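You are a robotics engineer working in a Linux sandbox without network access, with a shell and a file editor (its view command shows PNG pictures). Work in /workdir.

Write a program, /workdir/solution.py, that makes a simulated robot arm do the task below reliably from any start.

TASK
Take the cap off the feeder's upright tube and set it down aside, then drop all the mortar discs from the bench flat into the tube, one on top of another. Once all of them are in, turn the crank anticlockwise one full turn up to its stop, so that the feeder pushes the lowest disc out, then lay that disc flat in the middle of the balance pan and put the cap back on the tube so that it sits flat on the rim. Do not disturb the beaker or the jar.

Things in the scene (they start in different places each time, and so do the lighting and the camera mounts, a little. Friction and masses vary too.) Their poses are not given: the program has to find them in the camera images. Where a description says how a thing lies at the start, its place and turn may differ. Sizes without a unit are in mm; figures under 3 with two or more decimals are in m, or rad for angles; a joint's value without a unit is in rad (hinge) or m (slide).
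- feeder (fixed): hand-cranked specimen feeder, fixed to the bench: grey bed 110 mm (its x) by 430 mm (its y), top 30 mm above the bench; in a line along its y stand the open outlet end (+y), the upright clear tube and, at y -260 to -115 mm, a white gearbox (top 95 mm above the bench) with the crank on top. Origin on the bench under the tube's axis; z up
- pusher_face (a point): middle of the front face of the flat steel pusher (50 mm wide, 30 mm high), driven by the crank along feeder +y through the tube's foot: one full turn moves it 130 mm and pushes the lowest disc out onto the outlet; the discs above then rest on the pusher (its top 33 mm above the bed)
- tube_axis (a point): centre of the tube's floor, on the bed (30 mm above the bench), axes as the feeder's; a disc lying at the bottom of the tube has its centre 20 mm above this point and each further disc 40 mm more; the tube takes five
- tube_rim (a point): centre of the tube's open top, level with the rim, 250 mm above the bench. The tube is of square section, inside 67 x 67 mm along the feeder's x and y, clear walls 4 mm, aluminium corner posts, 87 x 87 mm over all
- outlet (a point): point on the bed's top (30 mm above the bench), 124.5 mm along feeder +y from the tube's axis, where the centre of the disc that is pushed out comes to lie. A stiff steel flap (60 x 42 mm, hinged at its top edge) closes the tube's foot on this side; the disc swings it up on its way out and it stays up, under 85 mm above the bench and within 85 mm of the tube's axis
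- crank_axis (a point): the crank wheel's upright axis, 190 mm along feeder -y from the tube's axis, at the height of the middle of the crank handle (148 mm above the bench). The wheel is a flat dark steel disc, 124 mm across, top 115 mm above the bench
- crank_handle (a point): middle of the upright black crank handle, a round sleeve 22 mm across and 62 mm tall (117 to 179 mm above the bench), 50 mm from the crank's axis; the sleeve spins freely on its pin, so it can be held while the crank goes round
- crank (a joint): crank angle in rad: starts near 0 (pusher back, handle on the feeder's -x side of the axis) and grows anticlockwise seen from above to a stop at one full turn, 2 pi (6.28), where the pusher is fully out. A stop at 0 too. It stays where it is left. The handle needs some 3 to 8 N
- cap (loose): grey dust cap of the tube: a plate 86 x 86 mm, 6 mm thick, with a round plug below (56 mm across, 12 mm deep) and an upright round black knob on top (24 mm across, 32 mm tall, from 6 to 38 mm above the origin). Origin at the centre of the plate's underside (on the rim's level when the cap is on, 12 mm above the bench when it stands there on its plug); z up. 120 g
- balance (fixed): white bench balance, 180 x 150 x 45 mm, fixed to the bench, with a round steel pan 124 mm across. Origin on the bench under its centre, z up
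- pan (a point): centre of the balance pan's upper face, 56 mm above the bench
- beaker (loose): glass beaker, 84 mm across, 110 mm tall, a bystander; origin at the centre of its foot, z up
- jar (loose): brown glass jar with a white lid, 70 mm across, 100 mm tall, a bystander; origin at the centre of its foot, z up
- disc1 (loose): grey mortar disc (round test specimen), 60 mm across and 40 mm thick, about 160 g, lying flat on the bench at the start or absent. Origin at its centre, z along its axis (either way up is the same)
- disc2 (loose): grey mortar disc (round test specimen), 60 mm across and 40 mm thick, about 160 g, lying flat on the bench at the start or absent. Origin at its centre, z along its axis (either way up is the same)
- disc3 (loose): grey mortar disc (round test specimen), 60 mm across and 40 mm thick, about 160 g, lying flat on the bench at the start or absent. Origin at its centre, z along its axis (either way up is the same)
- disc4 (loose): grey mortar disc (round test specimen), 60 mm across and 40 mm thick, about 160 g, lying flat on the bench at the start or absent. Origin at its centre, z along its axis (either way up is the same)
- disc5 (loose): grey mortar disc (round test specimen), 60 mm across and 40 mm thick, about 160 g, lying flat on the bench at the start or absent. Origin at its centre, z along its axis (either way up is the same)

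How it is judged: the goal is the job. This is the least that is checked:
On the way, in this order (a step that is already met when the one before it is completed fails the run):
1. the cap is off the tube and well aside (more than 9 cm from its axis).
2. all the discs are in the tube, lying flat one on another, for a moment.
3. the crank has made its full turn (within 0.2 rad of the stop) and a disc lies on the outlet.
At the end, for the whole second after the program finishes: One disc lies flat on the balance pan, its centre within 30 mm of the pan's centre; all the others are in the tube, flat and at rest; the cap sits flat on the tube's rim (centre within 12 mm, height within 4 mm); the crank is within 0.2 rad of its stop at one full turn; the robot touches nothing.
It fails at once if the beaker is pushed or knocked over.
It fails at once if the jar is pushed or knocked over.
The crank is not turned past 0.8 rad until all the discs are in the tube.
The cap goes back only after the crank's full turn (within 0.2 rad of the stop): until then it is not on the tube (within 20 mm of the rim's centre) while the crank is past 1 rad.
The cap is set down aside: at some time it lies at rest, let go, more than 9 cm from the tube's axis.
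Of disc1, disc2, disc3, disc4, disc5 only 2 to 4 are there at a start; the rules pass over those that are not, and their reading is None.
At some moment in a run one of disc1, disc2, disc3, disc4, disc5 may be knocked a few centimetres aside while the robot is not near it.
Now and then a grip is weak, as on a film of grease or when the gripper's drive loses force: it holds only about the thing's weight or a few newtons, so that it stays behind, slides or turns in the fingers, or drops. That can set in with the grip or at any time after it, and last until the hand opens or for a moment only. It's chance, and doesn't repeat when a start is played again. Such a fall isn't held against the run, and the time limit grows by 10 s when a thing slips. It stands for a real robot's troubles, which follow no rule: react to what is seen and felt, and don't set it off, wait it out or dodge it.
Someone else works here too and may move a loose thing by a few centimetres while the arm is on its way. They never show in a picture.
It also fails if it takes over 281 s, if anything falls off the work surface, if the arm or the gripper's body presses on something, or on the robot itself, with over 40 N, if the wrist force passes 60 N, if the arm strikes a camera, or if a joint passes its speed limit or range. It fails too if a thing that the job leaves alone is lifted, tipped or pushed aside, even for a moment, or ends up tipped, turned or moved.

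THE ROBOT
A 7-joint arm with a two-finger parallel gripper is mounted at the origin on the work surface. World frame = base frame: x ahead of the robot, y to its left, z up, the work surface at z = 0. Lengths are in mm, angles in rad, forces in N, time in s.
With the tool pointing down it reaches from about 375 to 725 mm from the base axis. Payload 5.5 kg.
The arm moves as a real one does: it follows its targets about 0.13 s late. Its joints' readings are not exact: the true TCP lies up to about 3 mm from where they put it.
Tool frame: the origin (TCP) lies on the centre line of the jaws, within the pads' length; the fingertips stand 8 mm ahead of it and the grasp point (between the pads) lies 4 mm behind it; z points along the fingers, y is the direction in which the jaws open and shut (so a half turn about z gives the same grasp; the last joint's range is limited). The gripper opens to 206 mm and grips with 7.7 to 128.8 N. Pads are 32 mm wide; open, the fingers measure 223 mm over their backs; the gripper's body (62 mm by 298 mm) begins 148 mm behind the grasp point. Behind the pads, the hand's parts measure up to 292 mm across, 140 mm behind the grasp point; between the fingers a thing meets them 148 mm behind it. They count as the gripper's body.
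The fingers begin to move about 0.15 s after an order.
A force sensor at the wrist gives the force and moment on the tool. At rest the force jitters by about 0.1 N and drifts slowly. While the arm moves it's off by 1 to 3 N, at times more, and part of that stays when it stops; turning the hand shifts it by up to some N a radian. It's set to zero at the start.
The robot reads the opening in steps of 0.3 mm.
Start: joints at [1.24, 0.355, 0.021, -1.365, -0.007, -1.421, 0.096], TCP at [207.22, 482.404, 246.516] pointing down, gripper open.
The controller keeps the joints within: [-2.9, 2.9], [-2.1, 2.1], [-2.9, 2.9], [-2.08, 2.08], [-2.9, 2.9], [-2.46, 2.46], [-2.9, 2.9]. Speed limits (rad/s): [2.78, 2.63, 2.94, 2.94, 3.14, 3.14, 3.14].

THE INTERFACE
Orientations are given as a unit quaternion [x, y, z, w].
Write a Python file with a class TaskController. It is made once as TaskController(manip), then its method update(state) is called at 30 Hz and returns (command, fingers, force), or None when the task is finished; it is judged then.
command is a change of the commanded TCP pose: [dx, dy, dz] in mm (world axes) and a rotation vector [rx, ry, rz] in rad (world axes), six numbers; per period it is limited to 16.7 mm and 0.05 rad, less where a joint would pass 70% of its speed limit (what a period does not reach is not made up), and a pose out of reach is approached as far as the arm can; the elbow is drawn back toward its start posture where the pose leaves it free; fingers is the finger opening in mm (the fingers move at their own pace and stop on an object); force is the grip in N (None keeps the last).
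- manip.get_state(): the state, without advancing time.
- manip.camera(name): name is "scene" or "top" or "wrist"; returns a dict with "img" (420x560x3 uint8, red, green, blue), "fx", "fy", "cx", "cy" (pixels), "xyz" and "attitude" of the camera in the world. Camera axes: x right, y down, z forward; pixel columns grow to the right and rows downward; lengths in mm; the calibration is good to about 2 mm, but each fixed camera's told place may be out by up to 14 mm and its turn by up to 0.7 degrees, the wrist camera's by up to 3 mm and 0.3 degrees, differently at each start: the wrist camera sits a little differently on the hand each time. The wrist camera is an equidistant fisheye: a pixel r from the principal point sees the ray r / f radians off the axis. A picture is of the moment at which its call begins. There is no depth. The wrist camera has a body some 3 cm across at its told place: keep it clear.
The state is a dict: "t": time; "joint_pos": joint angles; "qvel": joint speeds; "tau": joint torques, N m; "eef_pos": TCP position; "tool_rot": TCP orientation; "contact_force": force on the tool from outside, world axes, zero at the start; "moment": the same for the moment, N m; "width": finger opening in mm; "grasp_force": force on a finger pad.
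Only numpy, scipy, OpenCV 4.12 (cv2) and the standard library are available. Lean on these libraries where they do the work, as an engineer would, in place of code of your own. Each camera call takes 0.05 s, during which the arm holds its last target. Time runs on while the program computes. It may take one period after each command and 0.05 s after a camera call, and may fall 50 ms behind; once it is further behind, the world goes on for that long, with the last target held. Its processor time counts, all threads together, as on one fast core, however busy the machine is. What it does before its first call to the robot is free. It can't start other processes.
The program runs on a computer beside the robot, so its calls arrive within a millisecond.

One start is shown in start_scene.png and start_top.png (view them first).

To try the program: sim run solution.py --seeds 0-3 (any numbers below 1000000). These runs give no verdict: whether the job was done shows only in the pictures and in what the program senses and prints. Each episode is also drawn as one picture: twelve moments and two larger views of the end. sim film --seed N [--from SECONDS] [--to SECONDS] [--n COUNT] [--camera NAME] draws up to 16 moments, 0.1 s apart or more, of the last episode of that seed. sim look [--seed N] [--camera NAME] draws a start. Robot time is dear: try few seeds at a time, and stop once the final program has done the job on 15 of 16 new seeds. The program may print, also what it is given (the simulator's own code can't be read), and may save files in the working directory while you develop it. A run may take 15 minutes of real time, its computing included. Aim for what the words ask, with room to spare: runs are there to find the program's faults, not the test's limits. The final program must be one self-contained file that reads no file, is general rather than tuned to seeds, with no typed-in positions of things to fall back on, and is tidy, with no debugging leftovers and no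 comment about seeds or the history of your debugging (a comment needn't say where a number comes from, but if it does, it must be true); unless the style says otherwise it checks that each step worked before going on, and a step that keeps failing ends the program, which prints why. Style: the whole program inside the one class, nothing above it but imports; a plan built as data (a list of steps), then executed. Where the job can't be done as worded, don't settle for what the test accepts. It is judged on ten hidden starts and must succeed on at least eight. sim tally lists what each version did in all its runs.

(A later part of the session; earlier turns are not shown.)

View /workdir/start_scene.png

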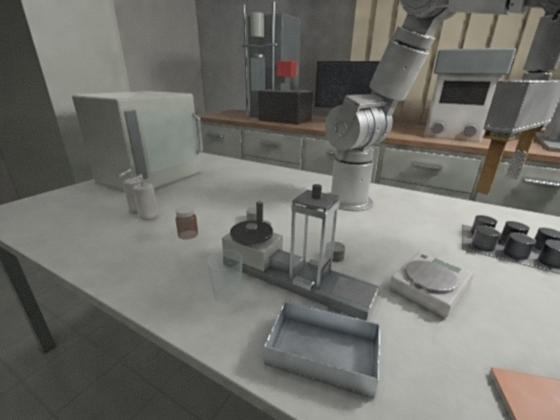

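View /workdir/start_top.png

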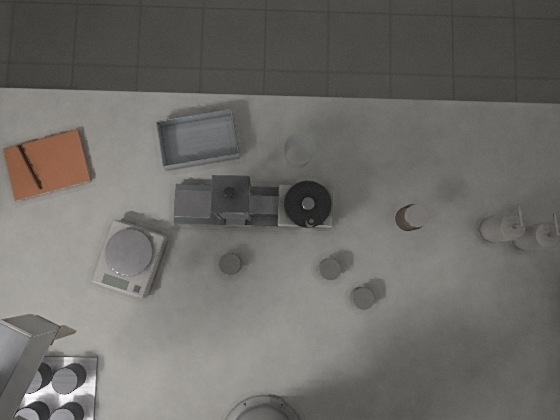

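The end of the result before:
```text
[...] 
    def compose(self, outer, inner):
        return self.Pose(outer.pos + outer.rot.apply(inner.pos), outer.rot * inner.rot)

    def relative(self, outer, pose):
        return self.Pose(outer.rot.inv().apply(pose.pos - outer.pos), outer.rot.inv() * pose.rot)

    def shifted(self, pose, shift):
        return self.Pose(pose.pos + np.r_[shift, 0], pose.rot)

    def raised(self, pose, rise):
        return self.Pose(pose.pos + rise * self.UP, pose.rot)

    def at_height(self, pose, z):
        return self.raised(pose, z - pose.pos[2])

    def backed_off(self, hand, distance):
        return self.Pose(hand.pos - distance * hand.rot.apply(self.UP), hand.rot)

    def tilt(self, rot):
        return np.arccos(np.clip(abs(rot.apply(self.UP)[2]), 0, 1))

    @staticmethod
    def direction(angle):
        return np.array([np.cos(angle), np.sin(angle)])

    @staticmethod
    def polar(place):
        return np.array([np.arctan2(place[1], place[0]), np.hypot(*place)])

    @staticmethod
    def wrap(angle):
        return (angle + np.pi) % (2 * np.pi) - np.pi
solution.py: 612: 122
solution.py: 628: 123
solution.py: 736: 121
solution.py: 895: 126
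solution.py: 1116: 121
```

```bash
cd /workdir && wc -l solution.py && sed -n 1,420p solution.py
```

```bash
cd /workdir && sed -n 420,830p solution.py
```

```bash
cd /workdir && sed -n 830,1260p solution.py; cat edit1.py; sim tally
```

```text
1212 solution.py
import itertools
from collections import namedtuple
from functools import partial

import cv2
import numpy as np
from scipy.ndimage import map_coordinates, maximum_filter
from scipy.optimize import least_squares
from scipy.spatial import cKDTree
from scipy.spatial.transform import Rotation
from scipy.stats import trim_mean


class TaskController:
    """Loads the specimen feeder, cranks one disc out, weighs it and closes the tube again.

    The top camera gives the layout; the wrist camera measures each thing by fitting its outline
    just before it is gripped, and again in the hand. Whatever takes time is a generator that
    yields one command per period. Lengths are in mm, angles in rad, forces in N.
    """

    Pose = namedtuple("Pose", "pos rot")
    Step = namedtuple("Step", "name action check tries check_first", defaults=(4, False))
    View = namedtuple("View", "image eye axes focal centre fisheye")

    class Setback(Exception):
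        """A try at a step went wrong."""

    PERIOD = 1 / 30
    UP = np.array([0.0, 0.0, 1.0])
    DOWN = Rotation.from_euler("x", np.pi)

    # The things.
    DISC_RADIUS, DISC_THICKNESS = 30.0, 40.0
    BED_Z, RIM_Z, WHEEL_Z, HANDLE_TOP_Z, BALANCE_Z, PAN_Z = 30.0, 250.0, 115.0, 179.0, 45.0, 56.0
    PUSHER_Z, FLAP_Z, GEARBOX_Z = 63.0, 85.0, 95.0
    CRANK_Y, OUTLET_Y, CRANK_RADIUS = -190.0, 124.5, 50.0
    PLUG_DEPTH, KNOB_WIDTH, PLATE_WIDTH, HANDLE_WIDTH = 12.0, 24.0, 86.0, 22.0

    # The arm and how it is used.
    NEAR_REACH, FAR_REACH = 375.0, 725.0
    WORK_CENTRE, WORK_HALF = np.array([480.0, 0.0]), (330.0, 600.0)
    HIGH_Z = 320.0                      # fingertips clear the capped tube, a held thing the rim
    LOOK_Z = 240.0
    SPEED, TURN_SPEED, TOUCH_SPEED, CRANK_SPEED = 340.0, 1.2, 7.0, 40.0
    GRIP_FORCE, CRANK_GRIP_FORCE = 18.0, 15.0   # light: a held thing gives way before the stiff arm
    TOUCH_FORCE, STOP_FORCE, FORCE_LIMIT = 5.5, 16.0, 38.0
    DISC_GRIP_Z, CAP_GRIP_Z, HANDLE_GRIP_Z = 10.0, 23.0, 150.0
    AMPLE_ROOM = 16.0
    EMPTY_TUBE_SCORE = 0.5              # a disc in the tube matches its outline better than this
    ASKEW, MAX_LEAN = 0.09, 0.98        # a thing tilted more in the hand is set down and gripped anew

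    def __init__(self, manip):
        self.manip = manip
        self.state = manip.get_state()
        self.target = self.start_pose = self.hand()
        self.opening = self.approach_opening = self.state["width"]
        self.grip_force = self.GRIP_FORCE
        self.camera_mount = self.target.rot.inv().apply(self.view().eye - self.target.pos)
        self.held = None                # "disc", "cap" or "handle"
        self.held_width = 0.0
        self.in_hand = None             # pose of the held thing in the tool frame
        self.jaw_line = 0.0             # tool y at which the wrist camera sees a gripped thing
        self.first_top = None           # the top camera's picture of the start
        self.top_shift = np.zeros(2)    # from where the top camera sees a thing to where it is
        self.tube = self.wheel = self.pan = self.balance = self.cap = None
        self.feeder_yaw = self.crank_angle = 0.0
        self.discs = []                 # poses of the discs outside the tube; the last is next
        self.jar = []
        self.mortar_tint = None
        self.let_in = self.stacked = 0  # discs let go over the tube, and seen to lie in it
        self.clutter = np.zeros((0, 2))
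        self.script = self.run()

    def update(self, state):
        self.state = state
        command = next(self.script, None)
        return None if command is None else (command, self.opening, self.grip_force)

    # ------------------------------------------------------------------ the plan

    def run(self):
        if (yield from self.execute([self.Step("find the things", self.survey, None, 3)])):
            if (yield from self.execute(self.build_plan())):
                print("The job is done.")

    def build_plan(self):
        step = self.Step
        return [
            step("set the cap aside", self.set_cap_aside, self.cap_is_aside),
            step("measure the open tube", self.look_into_tube, None, 3),
            *[step(f"load disc {n}", partial(self.load_up_to, n), partial(self.tube_holds, n), 5)
              for n in range(1, len(self.discs) + 1)],
            step("load any disc left over", self.load_disc, self.bench_is_clear, 4, True),
            step("turn the crank", self.turn_crank, self.crank_is_at_stop, 5),
            step("measure the pan", self.look_at_pan, None, 3),
            step("find the disc pushed out", self.look_at_outlet, None, 3),
            step("lay the disc on the pan", self.weigh_disc, self.disc_is_on_pan, 5),
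            step("put the cap back", self.put_cap_back, self.cap_is_on, 5),
            step("keep the disc on the pan", self.weigh_disc, self.disc_is_on_pan, 2, True),
            step("withdraw", self.withdraw, None, 1),
        ]

    def execute(self, plan):
        """Tries each step until its check passes; False if a step runs out of tries."""
        for step in plan:
            if step.check_first and not (yield from self.attempt(step.check)):
                continue
            for _ in range(step.tries):
                trouble = yield from self.attempt(step.action)
                if step.check:
                    finding = yield from self.attempt(step.check)
                    trouble = finding and "; ".join(filter(None, (trouble, finding)))
                if not trouble:
                    break
                print(f"{self.state['t']:.0f} s, {step.name}: {trouble}")
            else:
                print(f"Giving up: could not {step.name} ({trouble}).")
                return False
        return True

    def attempt(self, routine):
        """Runs an action or a check; returns what went wrong, with the hand empty, or None."""
        try:
            yield from routine()
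        except self.Setback as setback:
            yield from self.free_hand()
            return str(setback)
        return None

    def require(self, condition, complaint):
        if not condition:
            raise self.Setback(complaint)

    # ------------------------------------------------------------------ actions

    def survey(self):
        """Lays out the bench from the top camera, then ties that to the wrist camera."""
        yield from self.move(self.start_pose)
        top = self.first_top = self.view("top")
        self.find_feeder(top)
        self.find_balance(top)
        self.jar = self.find_jar(top)
        self.discs = self.disc_candidates(top, self.WORK_CENTRE, self.WORK_HALF)
        yield from self.tick(self.target)
        self.target = self.hand()       # at rest, the reading is the commanded pose

        yield from self.rise(self.HIGH_Z)
        yield from self.camera_over((self.tube + self.wheel) / 2, self.HIGH_Z + 20, 200)
        view = self.view()
        wheel = self.find_wheel(view, 50)
        shift = self.top_shift = wheel - self.wheel
        self.wheel, self.pan = wheel, self.pan + shift
        self.balance = self.shifted(self.balance, shift)
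        self.discs, self.jar = ([self.shifted(pose, shift) for pose in poses] for poses in (self.discs, self.jar))
        self.set_tube(self.tube + shift)
        self.cap = self.find_cap(view, self.tube, 25)
        self.require(self.cap and self.cap.pos[2] > self.RIM_Z - 15, "no cap on the tube")
        self.set_tube(self.cap.pos[:2])
        yield from self.count_discs()
        self.clutter = self.find_clutter(top)

    def set_cap_aside(self):
        yield from self.look_for_cap()
        yield from self.pick("cap", self.feeder_yaw)
        yield from self.lay_aside()

    def look_into_tube(self):
        """Measures the rim, and the number of discs from the apparent size of the top one."""
        yield from self.camera_over(self.tube, self.HIGH_Z)
        view = self.view()
        score, rim = self.locate(view, self.rim_outline, self.upright(self.tube, self.RIM_Z), 10,
                                 (5, 5, 5, 0, 0, 0.03))
        self.require(score > 0.5, "the tube's rim is not seen")
        self.set_tube(rim.pos[:2])
        levels = self.BED_Z + self.DISC_THICKNESS * (np.arange(5) + 0.5)
        scores = [self.match(view, self.stack_outline, self.upright(self.tube, z), 5, 0.6)[0][0] for z in levels]
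        scores = [self.EMPTY_TUBE_SCORE, *scores]
        count = self.stacked + int(np.argmax(scores[self.stacked:self.let_in + 1]))
        self.require(max(scores) < scores[count] + 0.15, "a disc is stuck in the tube")
        self.stacked = count

    def load_up_to(self, count):
        if self.stacked < count:
            yield from self.load_disc()

    def load_disc(self):
        """Holds a disc by its upper half, lowers the other half into the tube and lets go."""
        yield from self.fetch("disc", self.feeder_yaw)
        over_tube = self.upright(self.tube, self.RIM_Z + 50)
        yield from self.carry_to(over_tube)
        yield from self.move(self.hand_for(self.at_height(over_tube, self.RIM_Z + 29)), 100)
        yield from self.settle(0.6)
        self.require(not (yield from self.feel_down(self.RIM_Z + 14, 14)), "the disc met the rim")
        yield from self.let_go()
        yield from self.rise(self.HIGH_Z)

    def turn_crank(self):
        """Takes the handle round from where it stands, and feels for the stop at the end."""
        yield from self.look_at_crank()
        angle = self.crank_angle
        self.opening = 60.0
        yield from self.travel(self.at_height(self.hand_on_crank(angle), self.HANDLE_TOP_Z + 20))
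        yield from self.move(self.hand_on_crank(angle), 120)
        yield from self.settle()
        rest = yield from self.resting_force()
        yield from self.grip("handle", self.HANDLE_WIDTH, self.CRANK_GRIP_FORCE)
        speed = 0.0
        while angle < 2 * np.pi + 0.15:
            to_go = (2 * np.pi - 0.12 - angle) * self.CRANK_RADIUS
            speed = min(speed + 3, self.CRANK_SPEED, max(2.5 * to_go, self.TOUCH_SPEED))
            angle += speed * self.PERIOD / self.CRANK_RADIUS
            self.crank_angle = angle
            yield from self.tick(self.hand_on_crank(angle))
            heading = self.feeder_yaw + angle
            resistance = (self.state["contact_force"] - rest) @ [-np.sin(heading), np.cos(heading), 0]
            if to_go < 0 and resistance > self.STOP_FORCE:
                break
        self.open_fingers()
        yield from self.tick(self.hand_on_crank(angle - 0.04), guarded=False)
        yield from self.let_go()
        yield from self.rise(self.HANDLE_TOP_Z + 40)

    def weigh_disc(self):
        yield from self.fetch("disc", self.feeder_yaw + np.pi / 2)
        on_pan = self.upright(self.pan, self.PAN_Z + self.DISC_THICKNESS / 2, self.angles(self.target.rot)[0])
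        yield from self.carry_to(self.raised(on_pan, 30))
        yield from self.set_down(on_pan)

    def put_cap_back(self):
        yield from self.fetch("cap", self.feeder_yaw)
        seated = self.upright(self.tube, self.RIM_Z)
        yield from self.carry_to(self.raised(seated, 40))
        yield from self.set_down(seated, self.PLUG_DEPTH + 3)

    def withdraw(self):
        yield from self.rise(self.HIGH_Z)
        yield from self.settle()

    # ------------------------------------------------------------------ checks

    def cap_is_aside(self):
        yield from self.look_for_cap()
        self.require(np.linalg.norm(self.cap.pos[:2] - self.tube) > 150
                     and self.cap.pos[2] < self.PLUG_DEPTH + 8 and self.cap.rot.apply(self.UP)[2] > 0.98,
                     "the cap is not standing aside")

    def tube_holds(self, count):
        before = self.stacked
        yield from self.look_into_tube()
        if self.stacked > before:
            self.discs = [disc for disc in self.discs if np.linalg.norm(disc.pos[:2] - self.tube) > 80]
        self.require(self.stacked >= count, f"the tube holds {self.stacked} discs, not {count}")

    def bench_is_clear(self):
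        view, candidates = yield from self.scan_bench()
        yield from self.list_discs(view, candidates)
        self.require(not self.discs, "a disc is still on the bench")

    def crank_is_at_stop(self):
        yield from self.look_at_crank()
        self.require(self.crank_angle > 2 * np.pi - 0.08, f"the crank is at {self.crank_angle:.2f} rad")

    def disc_is_on_pan(self):
        yield from self.look_for_disc()
        disc = self.discs[-1]
        self.require(np.linalg.norm(disc.pos[:2] - self.pan) < 12 and self.tilt(disc.rot) < 0.15,
                     "the disc is not flat in the middle of the pan")

    def cap_is_on(self):
        yield from self.look_for_cap()
        self.require(np.linalg.norm(self.cap.pos[:2] - self.tube) < 8
                     and abs(self.cap.pos[2] - self.RIM_Z) < 8 and self.tilt(self.cap.rot) < 0.07,
                     "the cap is not seated on the rim")

    # ------------------------------------------------------------------ looking

    def camera_over(self, place, height, opening=130.0):
        """Brings the wrist camera straight over a place, or as near as the arm reaches."""
        rot = self.pointing_down(self.feeder_yaw)
        xy = place - rot.apply(self.camera_mount)[:2]
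        xy = xy * np.clip(np.hypot(*xy), self.NEAR_REACH - 45, self.FAR_REACH - 60) / np.hypot(*xy)
        yield from self.rise(self.safe_height(xy))
        self.opening = opening
        yield from self.travel(self.Pose(np.r_[xy, max(height, self.safe_height(xy, xy))], rot))
        yield from self.settle(2.0)

    def scan_bench(self):
        """The wrist camera's view of the bench between the robot and the feeder, and its disc candidates."""
        yield from self.camera_over(self.on_feeder(-120, -50), self.HIGH_Z + 20, 200)
        view = self.view()
        return view, self.disc_candidates(view, self.WORK_CENTRE, self.WORK_HALF)

    def count_discs(self):
        """Learns the mortar's tint from the clearest disc that both cameras see, then finds them all."""
        from_top = self.discs
        view, from_wrist = yield from self.scan_bench()
        clearest = next((disc for disc in from_wrist if self.any_near(from_top, disc.pos[:2])), None)
        self.require(clearest, "no discs on the bench")
        self.mortar_tint = self.tint(self.colour(view, clearest.pos + 20 * self.UP, 15))
        yield from self.list_discs(view, from_wrist, from_top)
        self.require(self.discs, "no discs on the bench")

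    def list_discs(self, view, candidates, other_candidates=()):
        """Lists the clear discs of a view, and takes a closer look at each doubtful one."""
        self.discs = self.clear_discs(view, candidates)
        looked_at = []
        for disc in [*other_candidates, *(disc for disc in candidates if self.tint_error(view, disc) < 0.012)]:
            if not self.any_near(self.discs + looked_at, disc.pos[:2]):
                looked_at.append(disc)
                yield from self.camera_over(disc.pos[:2], self.LOOK_Z)
                self.note_discs_around(self.view(), disc.pos[:2])

    def look_at_crank(self):
        """Measures the wheel, and the crank's angle on the turn nearest to where it was left."""
        yield from self.camera_over(self.wheel, self.LOOK_Z)
        view = self.view()
        self.wheel = self.find_wheel(view, 12)
        peaks = self.match(view, self.handle_outline, self.upright(self.wheel, self.HANDLE_TOP_Z), 60, 0.75)
        score, handle = self.best(self.fit(view, self.handle_outline, pose, (3, 3, 0, 0, 0, 0)) for _, pose in peaks
                                  if abs(np.linalg.norm(pose.pos[:2] - self.wheel) - self.CRANK_RADIUS) < 4)
        self.require(score > 0.45, "the crank handle is not seen")
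        x, y = handle.pos[:2] - self.wheel
        self.crank_angle += self.wrap(np.arctan2(y, x) - self.feeder_yaw - np.pi - self.crank_angle)

    def look_at_pan(self):
        yield from self.camera_over(self.pan, self.LOOK_Z)
        score, pan = self.locate(self.view(), self.plate_outline, self.upright(self.pan, self.PAN_Z), 35,
                                 (5, 5, 8, 0, 0, 0))
        self.require(score > 0.45, "the pan is not seen")
        self.balance = self.shifted(self.balance, pan.pos[:2] - self.pan)
        self.pan = pan.pos[:2]

    def look_at_outlet(self):
        self.discs = [self.upright(self.on_feeder(0, self.OUTLET_Y), self.BED_Z + self.DISC_THICKNESS / 2)]
        yield from self.look_for_disc()

    def look_for_cap(self):
        self.cap, _ = yield from self.search("cap", self.find_cap, self.cap, self.discs)

    def look_for_disc(self):
        """Finds the next disc, and with it any that have come to lie near it."""
        last = self.discs.pop() if self.discs else None
        disc, view = yield from self.search("disc", self.find_disc, last, [self.cap, *self.discs])
        self.note_discs_around(view, disc.pos[:2])
        self.note_disc(disc)

    def search(self, kind, find, last, others):
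        """Looks around a thing's last known pose, then wherever the top camera shows something new."""
        if last:
            found = yield from self.look_around(find, last.pos[:2])
            if found:
                return found
        yield from self.travel(self.start_pose)
        for place in self.find_new_things(self.view("top"), others)[:4]:
            found = yield from self.look_around(find, place)
            if found:
                return found
        raise self.Setback(f"the {kind} is not found")

    def look_around(self, find, place):
        """(pose, view) of a thing near a place, seen from straight above it, or None."""
        for reach in (130, 40):
            yield from self.camera_over(place, self.LOOK_Z)
            view = self.view()
            thing = find(view, place, reach)
            if not thing:
                return None
            if np.linalg.norm(thing.pos[:2] - place) < 45:
                break
            place = thing.pos[:2]
        return thing, view

    def measure_in_hand(self):
        """Fits the held thing's outline to learn how it sits between the fingers; False if unseen."""
        yield from self.settle(2.0)
        view, hand = self.view(), self.hand()
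        outline = self.disc_outline if self.held == "disc" else self.cap_outline
        expected = self.compose(hand, self.in_hand)
        about = lambda axis, angles: [Rotation.from_rotvec(angle * axis) for angle in angles]
        spins = about(expected.rot.apply(self.UP), np.linspace(-0.09, 0.09, 7) if self.held == "cap" else [0])
        pitches = about(hand.rot.apply([0, 1, 0]), np.linspace(-0.75, 0.75, 11))

        def seen_at(drops, reach, turns):
            _, pose = self.best(self.match(view, outline, self.raised(expected, -drop), reach, 0.75, turns)[0]
                                for drop in drops)
            return self.fit(view, outline, pose, (5, 5, 3, 0.005, 0.1, 0.05), hand.rot)

        score, as_gripped = seen_at((-3, 0, 3, 6), 5, spins)
        score, seen = self.best([(score + 0.15, as_gripped), seen_at((-6, 0, 6, 12), 14, pitches)])
        if score < 0.45:
            return False
        self.in_hand = self.relative(hand, seen)
        if abs(self.pitch_in_hand()) < self.ASKEW:
            self.jaw_line = float(np.clip(self.in_hand.pos[1], -5, 5))
        return True

    # ------------------------------------------------------------------ handling

    def fetch(self, kind, yaw):
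        """Ends with the thing upright in the hand; one that lies or is gripped askew is righted first."""
        for _ in range(3):
            yield from self.look_for_disc() if kind == "disc" else self.look_for_cap()
            yield from self.pick(kind, yaw)
            if abs(self.pitch_in_hand()) < self.ASKEW:
                return
            yield from self.lay_aside()
        raise self.Setback(f"the {kind} cannot be gripped upright")

    def pick(self, kind, yaw):
        """Comes down on the cap or the next disc, looking again from just above it, and grips it."""
        thing, find = (self.discs[-1], self.find_disc) if kind == "disc" else (self.cap, self.find_cap)
        for _ in range(3):
            hand, width, opening, room = self.choose_grasp(kind, thing, yaw)
            self.opening = opening
            yield from self.travel(self.raised(hand, 36 + 25 * np.sin(self.tilt(thing.rot))),
                                   self.SPEED if room > 12 else 100)
            yield from self.settle(2.0)
            # The fingers hide and shade part of it now, and a tilted thing may not show at all.
            seen = width != self.PLATE_WIDTH and find(self.view(), thing.pos[:2], 50, 0.42)
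```

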